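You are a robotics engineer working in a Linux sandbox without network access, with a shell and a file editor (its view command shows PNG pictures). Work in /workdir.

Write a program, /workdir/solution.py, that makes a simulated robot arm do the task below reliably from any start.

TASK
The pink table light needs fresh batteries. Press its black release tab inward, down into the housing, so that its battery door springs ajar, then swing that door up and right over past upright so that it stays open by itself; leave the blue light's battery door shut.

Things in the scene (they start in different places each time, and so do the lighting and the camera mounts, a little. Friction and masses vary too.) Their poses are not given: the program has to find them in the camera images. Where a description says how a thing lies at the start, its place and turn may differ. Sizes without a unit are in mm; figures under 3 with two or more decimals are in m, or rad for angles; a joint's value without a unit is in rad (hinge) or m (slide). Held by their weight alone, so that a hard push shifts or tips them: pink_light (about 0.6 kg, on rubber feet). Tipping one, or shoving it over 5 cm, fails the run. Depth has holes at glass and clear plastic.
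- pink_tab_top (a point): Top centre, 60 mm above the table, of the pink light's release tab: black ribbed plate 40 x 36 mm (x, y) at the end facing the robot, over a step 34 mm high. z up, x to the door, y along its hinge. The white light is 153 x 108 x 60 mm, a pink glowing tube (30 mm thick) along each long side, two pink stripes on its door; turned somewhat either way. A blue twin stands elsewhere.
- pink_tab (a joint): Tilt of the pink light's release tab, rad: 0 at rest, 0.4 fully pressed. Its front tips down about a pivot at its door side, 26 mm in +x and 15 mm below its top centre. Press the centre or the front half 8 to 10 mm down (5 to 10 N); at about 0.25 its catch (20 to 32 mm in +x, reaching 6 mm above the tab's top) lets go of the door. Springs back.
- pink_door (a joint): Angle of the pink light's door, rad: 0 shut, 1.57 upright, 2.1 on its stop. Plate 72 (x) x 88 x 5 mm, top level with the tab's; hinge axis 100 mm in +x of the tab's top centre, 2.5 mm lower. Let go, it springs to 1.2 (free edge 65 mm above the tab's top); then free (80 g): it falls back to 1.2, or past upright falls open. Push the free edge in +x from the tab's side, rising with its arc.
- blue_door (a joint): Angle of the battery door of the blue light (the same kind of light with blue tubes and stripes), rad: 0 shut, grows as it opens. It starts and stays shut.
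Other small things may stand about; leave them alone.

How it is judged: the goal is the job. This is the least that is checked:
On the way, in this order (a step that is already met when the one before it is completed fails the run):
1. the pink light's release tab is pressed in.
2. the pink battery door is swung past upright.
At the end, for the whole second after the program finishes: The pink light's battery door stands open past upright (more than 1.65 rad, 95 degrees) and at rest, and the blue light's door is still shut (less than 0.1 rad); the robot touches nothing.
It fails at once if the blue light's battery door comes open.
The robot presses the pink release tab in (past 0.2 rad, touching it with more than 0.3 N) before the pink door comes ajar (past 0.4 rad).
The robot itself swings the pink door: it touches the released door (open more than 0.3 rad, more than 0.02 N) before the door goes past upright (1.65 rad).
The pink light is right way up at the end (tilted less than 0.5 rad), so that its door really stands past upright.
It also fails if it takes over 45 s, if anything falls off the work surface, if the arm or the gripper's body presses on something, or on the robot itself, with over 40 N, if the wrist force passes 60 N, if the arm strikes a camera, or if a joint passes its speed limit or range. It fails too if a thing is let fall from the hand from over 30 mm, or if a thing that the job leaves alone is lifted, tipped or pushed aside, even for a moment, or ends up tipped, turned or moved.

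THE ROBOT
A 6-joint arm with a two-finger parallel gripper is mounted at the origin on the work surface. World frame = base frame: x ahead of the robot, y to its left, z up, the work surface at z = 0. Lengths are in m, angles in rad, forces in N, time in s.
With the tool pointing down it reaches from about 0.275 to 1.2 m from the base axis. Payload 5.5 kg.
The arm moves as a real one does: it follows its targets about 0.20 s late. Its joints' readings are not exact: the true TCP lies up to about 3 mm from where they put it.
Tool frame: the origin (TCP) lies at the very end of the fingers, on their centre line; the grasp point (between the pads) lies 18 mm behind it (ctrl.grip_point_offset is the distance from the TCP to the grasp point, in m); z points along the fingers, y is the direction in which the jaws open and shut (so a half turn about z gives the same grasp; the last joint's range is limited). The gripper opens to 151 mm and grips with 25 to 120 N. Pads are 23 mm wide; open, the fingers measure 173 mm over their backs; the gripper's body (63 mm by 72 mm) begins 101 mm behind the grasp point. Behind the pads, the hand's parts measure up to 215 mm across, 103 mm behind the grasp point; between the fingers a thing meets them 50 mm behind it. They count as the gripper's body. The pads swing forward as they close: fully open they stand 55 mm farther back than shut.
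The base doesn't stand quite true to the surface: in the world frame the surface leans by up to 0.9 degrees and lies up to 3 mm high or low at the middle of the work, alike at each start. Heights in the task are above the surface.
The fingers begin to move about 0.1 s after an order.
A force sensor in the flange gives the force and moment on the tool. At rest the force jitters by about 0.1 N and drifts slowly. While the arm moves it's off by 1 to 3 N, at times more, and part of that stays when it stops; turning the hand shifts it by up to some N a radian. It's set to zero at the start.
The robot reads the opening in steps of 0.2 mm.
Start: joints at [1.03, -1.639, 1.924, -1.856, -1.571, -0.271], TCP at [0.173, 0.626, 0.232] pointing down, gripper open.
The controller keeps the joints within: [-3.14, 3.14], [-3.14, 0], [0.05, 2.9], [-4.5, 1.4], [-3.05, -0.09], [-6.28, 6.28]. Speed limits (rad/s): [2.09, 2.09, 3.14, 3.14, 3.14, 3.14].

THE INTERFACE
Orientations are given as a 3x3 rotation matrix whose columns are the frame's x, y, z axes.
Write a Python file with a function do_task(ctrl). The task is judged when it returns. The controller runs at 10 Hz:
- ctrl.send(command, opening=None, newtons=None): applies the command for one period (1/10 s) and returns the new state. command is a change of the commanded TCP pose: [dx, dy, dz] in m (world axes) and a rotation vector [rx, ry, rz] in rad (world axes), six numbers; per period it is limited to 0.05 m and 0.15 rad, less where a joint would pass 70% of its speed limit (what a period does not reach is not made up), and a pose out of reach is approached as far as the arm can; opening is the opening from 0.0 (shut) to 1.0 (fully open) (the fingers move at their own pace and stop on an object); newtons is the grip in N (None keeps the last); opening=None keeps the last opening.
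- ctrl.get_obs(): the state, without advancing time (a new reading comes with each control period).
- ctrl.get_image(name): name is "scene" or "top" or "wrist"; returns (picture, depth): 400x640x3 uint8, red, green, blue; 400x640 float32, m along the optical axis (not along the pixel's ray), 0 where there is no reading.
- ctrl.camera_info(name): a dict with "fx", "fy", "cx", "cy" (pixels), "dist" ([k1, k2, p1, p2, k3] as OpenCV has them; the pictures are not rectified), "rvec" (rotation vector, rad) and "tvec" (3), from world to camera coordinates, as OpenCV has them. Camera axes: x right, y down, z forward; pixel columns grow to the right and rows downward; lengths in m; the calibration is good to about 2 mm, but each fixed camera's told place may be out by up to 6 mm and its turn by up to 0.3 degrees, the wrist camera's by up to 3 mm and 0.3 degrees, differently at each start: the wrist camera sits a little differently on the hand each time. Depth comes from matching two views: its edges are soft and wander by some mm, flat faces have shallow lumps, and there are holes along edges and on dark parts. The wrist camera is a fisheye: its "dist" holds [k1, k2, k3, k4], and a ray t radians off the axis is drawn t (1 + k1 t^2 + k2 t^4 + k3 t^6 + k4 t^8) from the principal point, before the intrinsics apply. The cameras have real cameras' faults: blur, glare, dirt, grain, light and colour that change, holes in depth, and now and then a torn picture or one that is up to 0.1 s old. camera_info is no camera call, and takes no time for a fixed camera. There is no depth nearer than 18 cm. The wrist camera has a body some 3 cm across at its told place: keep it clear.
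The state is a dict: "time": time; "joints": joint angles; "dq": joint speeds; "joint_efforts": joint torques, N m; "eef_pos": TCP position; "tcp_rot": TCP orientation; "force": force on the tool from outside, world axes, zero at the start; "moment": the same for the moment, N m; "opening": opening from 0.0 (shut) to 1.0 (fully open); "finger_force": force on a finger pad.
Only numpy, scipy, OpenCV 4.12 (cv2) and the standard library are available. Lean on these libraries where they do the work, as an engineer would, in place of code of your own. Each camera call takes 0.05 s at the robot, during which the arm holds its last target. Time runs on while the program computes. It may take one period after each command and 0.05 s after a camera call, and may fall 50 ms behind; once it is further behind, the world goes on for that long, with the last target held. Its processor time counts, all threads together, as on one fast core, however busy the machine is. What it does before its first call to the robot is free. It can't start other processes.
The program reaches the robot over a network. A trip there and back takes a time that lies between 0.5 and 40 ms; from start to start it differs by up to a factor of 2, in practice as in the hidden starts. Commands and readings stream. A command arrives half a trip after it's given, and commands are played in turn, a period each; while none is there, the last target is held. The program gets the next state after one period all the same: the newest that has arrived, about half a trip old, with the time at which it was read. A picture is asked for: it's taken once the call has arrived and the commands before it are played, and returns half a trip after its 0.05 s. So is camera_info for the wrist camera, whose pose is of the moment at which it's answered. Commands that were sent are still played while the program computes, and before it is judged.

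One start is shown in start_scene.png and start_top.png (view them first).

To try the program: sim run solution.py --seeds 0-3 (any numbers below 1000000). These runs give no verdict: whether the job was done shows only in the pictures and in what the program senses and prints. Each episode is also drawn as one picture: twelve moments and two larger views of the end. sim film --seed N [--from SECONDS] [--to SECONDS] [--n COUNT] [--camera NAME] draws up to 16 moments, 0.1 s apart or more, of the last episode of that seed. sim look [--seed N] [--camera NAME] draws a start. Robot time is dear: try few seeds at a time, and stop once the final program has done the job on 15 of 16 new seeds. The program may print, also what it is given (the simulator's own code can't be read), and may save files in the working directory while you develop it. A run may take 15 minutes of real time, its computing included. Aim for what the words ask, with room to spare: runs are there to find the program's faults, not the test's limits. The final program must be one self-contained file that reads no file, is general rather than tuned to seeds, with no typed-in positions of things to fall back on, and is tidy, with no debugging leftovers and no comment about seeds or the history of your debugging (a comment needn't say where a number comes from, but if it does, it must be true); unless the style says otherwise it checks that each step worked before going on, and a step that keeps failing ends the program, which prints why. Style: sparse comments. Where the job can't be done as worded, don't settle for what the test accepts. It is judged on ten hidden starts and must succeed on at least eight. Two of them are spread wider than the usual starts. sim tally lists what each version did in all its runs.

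View /workdir/start_scene.png

View /workdir/start_top.png

```bash
cd /workdir; ls -la; sim --help; sim run --help; python3 -c "import matplotlib; print(matplotlib.__version__)"; nproc
```

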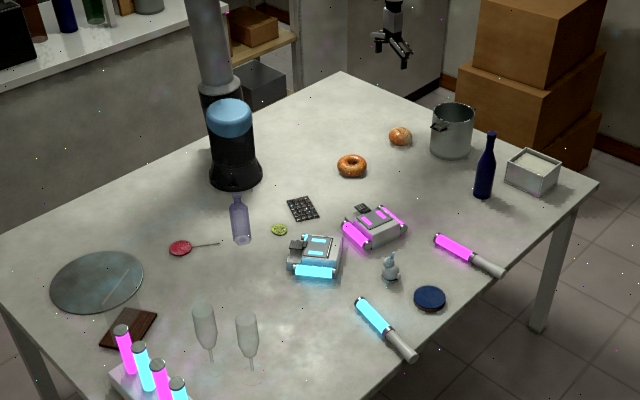

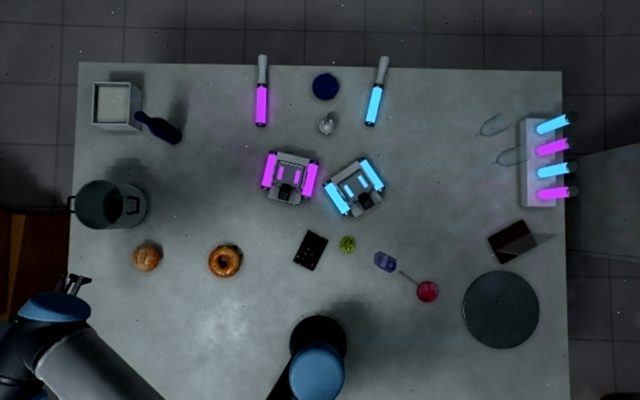

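```text
total 632
drwxr-xr-x  3 agent agent   4096 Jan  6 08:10 .
drwxr-xr-x 23 root  root    4096 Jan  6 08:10 ..
drwxr-xr-x  2 agent agent   4096 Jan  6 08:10 pics
-rw-r--r--  1 agent agent 339546 Jan  1  1970 start_scene.png
-rw-r--r--  1 agent agent 293008 Jan  1  1970 start_top.png
usage: sim [-h] {run,look,film,tally} ...

positional arguments:
  {run,look,film,tally}

options:
  -h, --help            show this help message and exit
usage: sim run [-h] [--seeds SEEDS] [--film] program

positional arguments:
  program

options:
  -h, --help     show this help message and exit
  --seeds SEEDS
  --film
4
Traceback (most recent call last):
  File "<string>", line 1, in <module>
    import matplotlib; print(matplotlib.__version__)
    ^^^^^^^^^^^^^^^^^
ModuleNotFoundError: No module named 'matplotlib'
```

```bash
cd /workdir; mkdir -p data; cat > probe.py <<'E'
import numpy as np, pickle, time, os
def do_task(ctrl):
    d={'obs':ctrl.get_obs()}
    for n in ['top','scene','wrist']:
        d[n]=[ctrl.get_image(n) for _ in range(3)]
        d[n+'_i']=ctrl.camera_info(n)
        print(n,d[n+'_i'])
    print(d['obs'], ctrl.grip_point_offset)
    pickle.dump(d,open('data/p%d.pkl'%int(time.time()*1000),'wb'))
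E
sim run probe.py --seeds 0-5; ls data pics; sim look --help; sim film --help
```

```text
seed 0: ran (1.93 s)
  peaks (forces smoothed over 0.04 s; joint_speed as a share of its limit): {'wrist_N': 0.03, 'joint_speed': 0.0}
  printed:
    top {'fx': 366.26666666666665, 'fy': 366.26666666666665, 'cx': 319.5, 'cy': 199.5, 'dist': array([-0.05,  0.06,  0.  ,  0.  ,  0.  ]), 'rvec': array([ 2.17005422, -2.18659255,  0.07956773]), 'tvec': array([-0.00439534,  0.50818255,  1.19238251])}
    scene {'fx': 662.2, 'fy': 662.2, 'cx': 337.2, 'cy': 217.10000000000002, 'dist': array([0.0486, 0.    , 0.    , 0.    , 0.    ]), 'rvec': array([ 2.12247335,  0.84968288, -0.39142081]), 'tvec': array([-0.36295415, -0.14012206,  2.36689365])}
    wrist {'fx': 419.3, 'fy': 419.0, 'cx': 319.5, 'cy': 199.5, 'dist': array([-0.012,  0.   ,  0.   ,  0.   ]), 'rvec': array([-2.79392433,  0.37803516,  0.06488937]), 'tvec': array([0.01027741, 0.55199903, 0.66526001])}
    {'time': 0.0, 'joints': array([ 1.02998337, -1.63870905,  1.92423196, -1.85629382, -1.57080062,
           -0.27104346]), 'dq': array([ 0.00055457, -0.00046224, -0.00190537,  0.00050881, -0.00205929,
            0.00030008]), 'joint_efforts': array([ 1.84466718e-01, -4.08170110e+01, -4.70794809e+01, -4.55096930e+00,
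           -2.55854867e-02,  1.60672612e-02]), 'eef_pos': array([0.17325958, 0.62647888, 0.23199445]), 'tcp_rot': array([[ 2.66509280e-01,  9.63832353e-01, -9.40416391e-06],
           [ 9.63832352e-01, -2.66509280e-01, -2.40017906e-05],
           [-2.56399992e-05, -2.66733750e-06, -1.00000000e+00]]), 'force': array([0., 0., 0.]), 'moment': array([-4.02279082e-05, -5.66019520e-04,  3.42391094e-04]), 'finger_force': 0.0, 'opening': 0.9996551724137931} 0.018
seed 1: ran (1.92 s)
  peaks (forces smoothed over 0.04 s; joint_speed as a share of its limit): {'wrist_N': 0.03, 'joint_speed': 0.0}
  printed:
    top {'fx': 366.26666666666665, 'fy': 366.26666666666665, 'cx': 319.5, 'cy': 199.5, 'dist': array([-0.05,  0.06,  0.  ,  0.  ,  0.  ]), 'rvec': array([ 2.14888138, -2.19360534,  0.08555129]), 'tvec': array([0.01680441, 0.50396394, 1.20985881])}
    scene {'fx': 662.2, 'fy': 662.2, 'cx': 337.2, 'cy': 217.10000000000002, 'dist': array([0.0486, 0.    , 0.    , 0.    , 0.    ]), 'rvec': array([ 2.10634491,  0.83863049, -0.3877334 ]), 'tvec': array([-0.37096082, -0.13942025,  2.35559181])}
    wrist {'fx': 419.3, 'fy': 419.0, 'cx': 319.5, 'cy': 199.5, 'dist': array([-0.012,  0.   ,  0.   ,  0.   ]), 'rvec': array([-2.79392431,  0.37803525,  0.06488926]), 'tvec': array([0.01027986, 0.55199898, 0.66526148])}
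    {'time': 0.0, 'joints': array([ 1.03000356, -1.63869054,  1.9242038 , -1.85631392, -1.57079492,
           -0.27099004]), 'dq': array([-0.00032209,  0.00015575, -0.00171839,  0.00098366,  0.0003802 ,
            0.00140624]), 'joint_efforts': array([ 1.93196712e-01, -4.08698012e+01, -4.70595560e+01, -4.54499075e+00,
            1.89006203e-02,  3.74533591e-02]), 'eef_pos': array([0.17325773, 0.62650478, 0.23200409]), 'tcp_rot': array([[ 2.66541298e-01,  9.63823499e-01,  1.02481945e-06],
           [ 9.63823499e-01, -2.66541298e-01,  4.44486514e-06],
           [ 4.55722218e-06, -1.96995060e-07, -1.00000000e+00]]), 'force': array([0., 0., 0.]), 'moment': array([0.00656049, 0.00437341, 0.00247206]), 'finger_force': 0.0, 'opening': 0.9996551724137931} 0.018
seed 2: ran (1.94 s)
  peaks (forces smoothed over 0.04 s; joint_speed as a share of its limit): {'wrist_N': 0.03, 'joint_speed': 0.0}
  printed:
    top {'fx': 366.26666666666665, 'fy': 366.26666666666665, 'cx': 319.5, 'cy': 199.5, 'dist': array([-0.05,  0.06,  0.  ,  0.  ,  0.  ]), 'rvec': array([ 2.2031775 , -2.16973394,  0.11060799]), 'tvec': array([-0.01576151,  0.51041146,  1.21664701])}
    scene {'fx': 662.2, 'fy': 662.2, 'cx': 337.2, 'cy': 217.10000000000002, 'dist': array([0.0486, 0.    , 0.    , 0.    , 0.    ]), 'rvec': array([ 2.13289621,  0.83399022, -0.410503  ]), 'tvec': array([-0.36484635, -0.15114438,  2.3675279 ])}
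    wrist {'fx': 419.3, 'fy': 419.0, 'cx': 319.5, 'cy': 199.5, 'dist': array([-0.012,  0.   ,  0.   ,  0.   ]), 'rvec': array([-2.79392429,  0.37803545,  0.06488943]), 'tvec': array([0.01028217, 0.55199576, 0.66526253])}
    {'time': 0.0, 'joints': array([ 1.03003075, -1.63868985,  1.92421678, -1.8562957 , -1.57081689,
           -0.27097384]), 'dq': array([-0.00048018, -0.00063576,  0.00017034,  0.00149383, -0.00023407,
           -0.00063209]), 'joint_efforts': array([ 1.84611340e-01, -4.09052874e+01, -4.70810542e+01, -4.55177185e+00,
           -2.19325805e-02, -2.90346592e-02]), 'eef_pos': array([0.17324075, 0.62649252, 0.23199279]), 'tcp_rot': array([[ 2.66530715e-01,  9.63826425e-01,  3.44008420e-06],
           [ 9.63826425e-01, -2.66530715e-01, -3.42109124e-05],
           [-3.20564933e-05,  1.24339030e-05, -9.99999999e-01]]), 'force': array([0., 0., 0.]), 'moment': array([-0.00010071,  0.0009531 ,  0.00071872]), 'finger_force': 0.0, 'opening': 0.9996551724137931} 0.018
seed 3: ran (1.87 s)
  peaks (forces smoothed over 0.04 s; joint_speed as a share of its limit): {'wrist_N': 0.03, 'joint_speed': 0.0}
  printed:
    top {'fx': 366.26666666666665, 'fy': 366.26666666666665, 'cx': 319.5, 'cy': 199.5, 'dist': array([-0.05,  0.06,  0.  ,  0.  ,  0.  ]), 'rvec': array([ 2.21031465, -2.16012349,  0.03970084]), 'tvec': array([0.00716143, 0.4867664 , 1.23151221])}
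    scene {'fx': 662.2, 'fy': 662.2, 'cx': 337.2, 'cy': 217.10000000000002, 'dist': array([0.0486, 0.    , 0.    , 0.    , 0.    ]), 'rvec': array([ 2.12622333,  0.85006642, -0.39909443]), 'tvec': array([-0.35645477, -0.16651577,  2.37545375])}
    wrist {'fx': 419.3, 'fy': 419.0, 'cx': 319.5, 'cy': 199.5, 'dist': array([-0.012,  0.   ,  0.   ,  0.   ]), 'rvec': array([-2.79392413,  0.37803538,  0.0648893 ]), 'tvec': array([0.01027869, 0.55199853, 0.66526078])}
    {'time': 0.0, 'joints': array([ 1.03001116, -1.63869349,  1.92419661, -1.85629799, -1.57076774,
           -0.27100068]), 'dq': array([-0.00068896,  0.00056569, -0.00049709,  0.00174618, -0.00125267,
           -0.00033438]), 'joint_efforts': array([ 1.50917115e-01, -4.09649077e+01, -4.70901236e+01, -4.50660685e+00,
           -2.93547678e-03, -5.80894803e-03]), 'eef_pos': array([0.17324237, 0.62650956, 0.23200881]), 'tcp_rot': array([[ 2.66523722e-01,  9.63828359e-01, -2.52610442e-05],
           [ 9.63828359e-01, -2.66523722e-01,  1.34654219e-05],
           [ 6.24568798e-06, -2.79361651e-05, -1.00000000e+00]]), 'force': array([0., 0., 0.]), 'moment': array([-0.00516471,  0.00080894,  0.00393719]), 'finger_force': 0.0, 'opening': 0.9996551724137931} 0.018
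seed 4: ran (1.86 s)
  peaks (forces smoothed over 0.04 s; joint_speed as a share of its limit): {'wrist_N': 0.03, 'joint_speed': 0.0}
  printed:
    top {'fx': 366.26666666666665, 'fy': 366.26666666666665, 'cx': 319.5, 'cy': 199.5, 'dist': array([-0.05,  0.06,  0.  ,  0.  ,  0.  ]), 'rvec': array([ 2.17466232, -2.1508764 ,  0.07422678]), 'tvec': array([0.00652678, 0.50983691, 1.21135615])}
    scene {'fx': 662.2, 'fy': 662.2, 'cx': 337.2, 'cy': 217.10000000000002, 'dist': array([0.0486, 0.    , 0.    , 0.    , 0.    ]), 'rvec': array([ 2.11318231,  0.84699272, -0.41166201]), 'tvec': array([-0.35728321, -0.11905404,  2.36427452])}
    wrist {'fx': 419.3, 'fy': 419.0, 'cx': 319.5, 'cy': 199.5, 'dist': array([-0.012,  0.   ,  0.   ,  0.   ]), 'rvec': array([-2.7939244 ,  0.37803527,  0.06488936]), 'tvec': array([0.0102803 , 0.55199978, 0.66526169])}
    {'time': 0.0, 'joints': array([ 1.03000832, -1.63868969,  1.92421108, -1.8562818 , -1.5707907 ,
           -0.27100206]), 'dq': array([-0.00021792,  0.00023247, -0.00099642,  0.00047055, -0.00158735,
            0.00060164]), 'joint_efforts': array([ 1.77590570e-01, -4.09365229e+01, -4.70903040e+01, -4.53580723e+00,
           -5.79354077e-02, -2.20656186e-02]), 'eef_pos': array([0.17324461, 0.626492  , 0.23199483]), 'tcp_rot': array([[ 2.66525129e-01,  9.63827970e-01, -2.33080474e-05],
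           [ 9.63827969e-01, -2.66525129e-01, -2.78935407e-05],
           [-3.30967550e-05, -1.50306185e-05, -9.99999999e-01]]), 'force': array([0., 0., 0.]), 'moment': array([ 0.00091618, -0.00171356,  0.00801862]), 'finger_force': 0.0, 'opening': 0.9996551724137931} 0.018
seed 5: ran (1.88 s)
  peaks (forces smoothed over 0.04 s; joint_speed as a share of its limit): {'wrist_N': 0.03, 'joint_speed': 0.0}
  printed:
    top {'fx': 366.26666666666665, 'fy': 366.26666666666665, 'cx': 319.5, 'cy': 199.5, 'dist': array([-0.05,  0.06,  0.  ,  0.  ,  0.  ]), 'rvec': array([ 2.17094909, -2.2056962 ,  0.09179558]), 'tvec': array([0.0024141 , 0.49558104, 1.20765844])}
    scene {'fx': 662.2, 'fy': 662.2, 'cx': 337.2, 'cy': 217.10000000000002, 'dist': array([0.0486, 0.    , 0.    , 0.    , 0.    ]), 'rvec': array([ 2.1106319 ,  0.86102549, -0.38210934]), 'tvec': array([-0.3644343 , -0.15284771,  2.36772269])}
    wrist {'fx': 419.3, 'fy': 419.0, 'cx': 319.5, 'cy': 199.5, 'dist': array([-0.012,  0.   ,  0.   ,  0.   ]), 'rvec': array([-2.7939243 ,  0.37803532,  0.06488932]), 'tvec': array([0.01028047, 0.55199585, 0.66526169])}
    {'time': 0.0, 'joints': array([ 1.03001268, -1.63871111,  1.92420583, -1.85632879, -1.57078687,
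           -0.27102743]), 'dq': array([ 2.65113946e-04,  1.27021180e-03, -1.25388108e-03, -9.50702814e-05,
           -6.11513547e-04,  2.80152195e-04]), 'joint_efforts': array([ 1.81572622e-01, -4.10103066e+01, -4.71306265e+01, -4.51725219e+00,
           -6.87403261e-02,  1.87066116e-02]), 'eef_pos': array([0.17325119, 0.62651124, 0.23201739]), 'tcp_rot': array([[ 2.66496472e-01,  9.63835894e-01,  1.13193606e-05],
           [ 9.63835893e-01, -2.66496473e-01,  3.72225091e-05],
           [ 3.88929600e-05,  9.90338651e-07, -9.99999999e-01]]), 'force': array([0., 0., 0.]), 'moment': array([-0.00771704, -0.00271417, -0.00065837]), 'finger_force': 0.0, 'opening': 0.9996551724137931} 0.018
6 run
data:
p1799223084174.pkl
p1799223084365.pkl
p1799223084522.pkl
p1799223084665.pkl
p1799223090161.pkl
p1799223090230.pkl

pics:
usage: sim look [-h] [--seed SEED] [--camera CAMERA]

options:
  -h, --help       show this help message and exit
  --seed SEED
  --camera CAMERA
usage: sim film [-h] [--seed SEED] [--from START] [--to STOP] [--n N]
                [--camera CAMERA]

options:
  -h, --help       show this help message and exit
  --seed SEED
  --from START
  --to STOP
  --n N
  --camera CAMERA
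```

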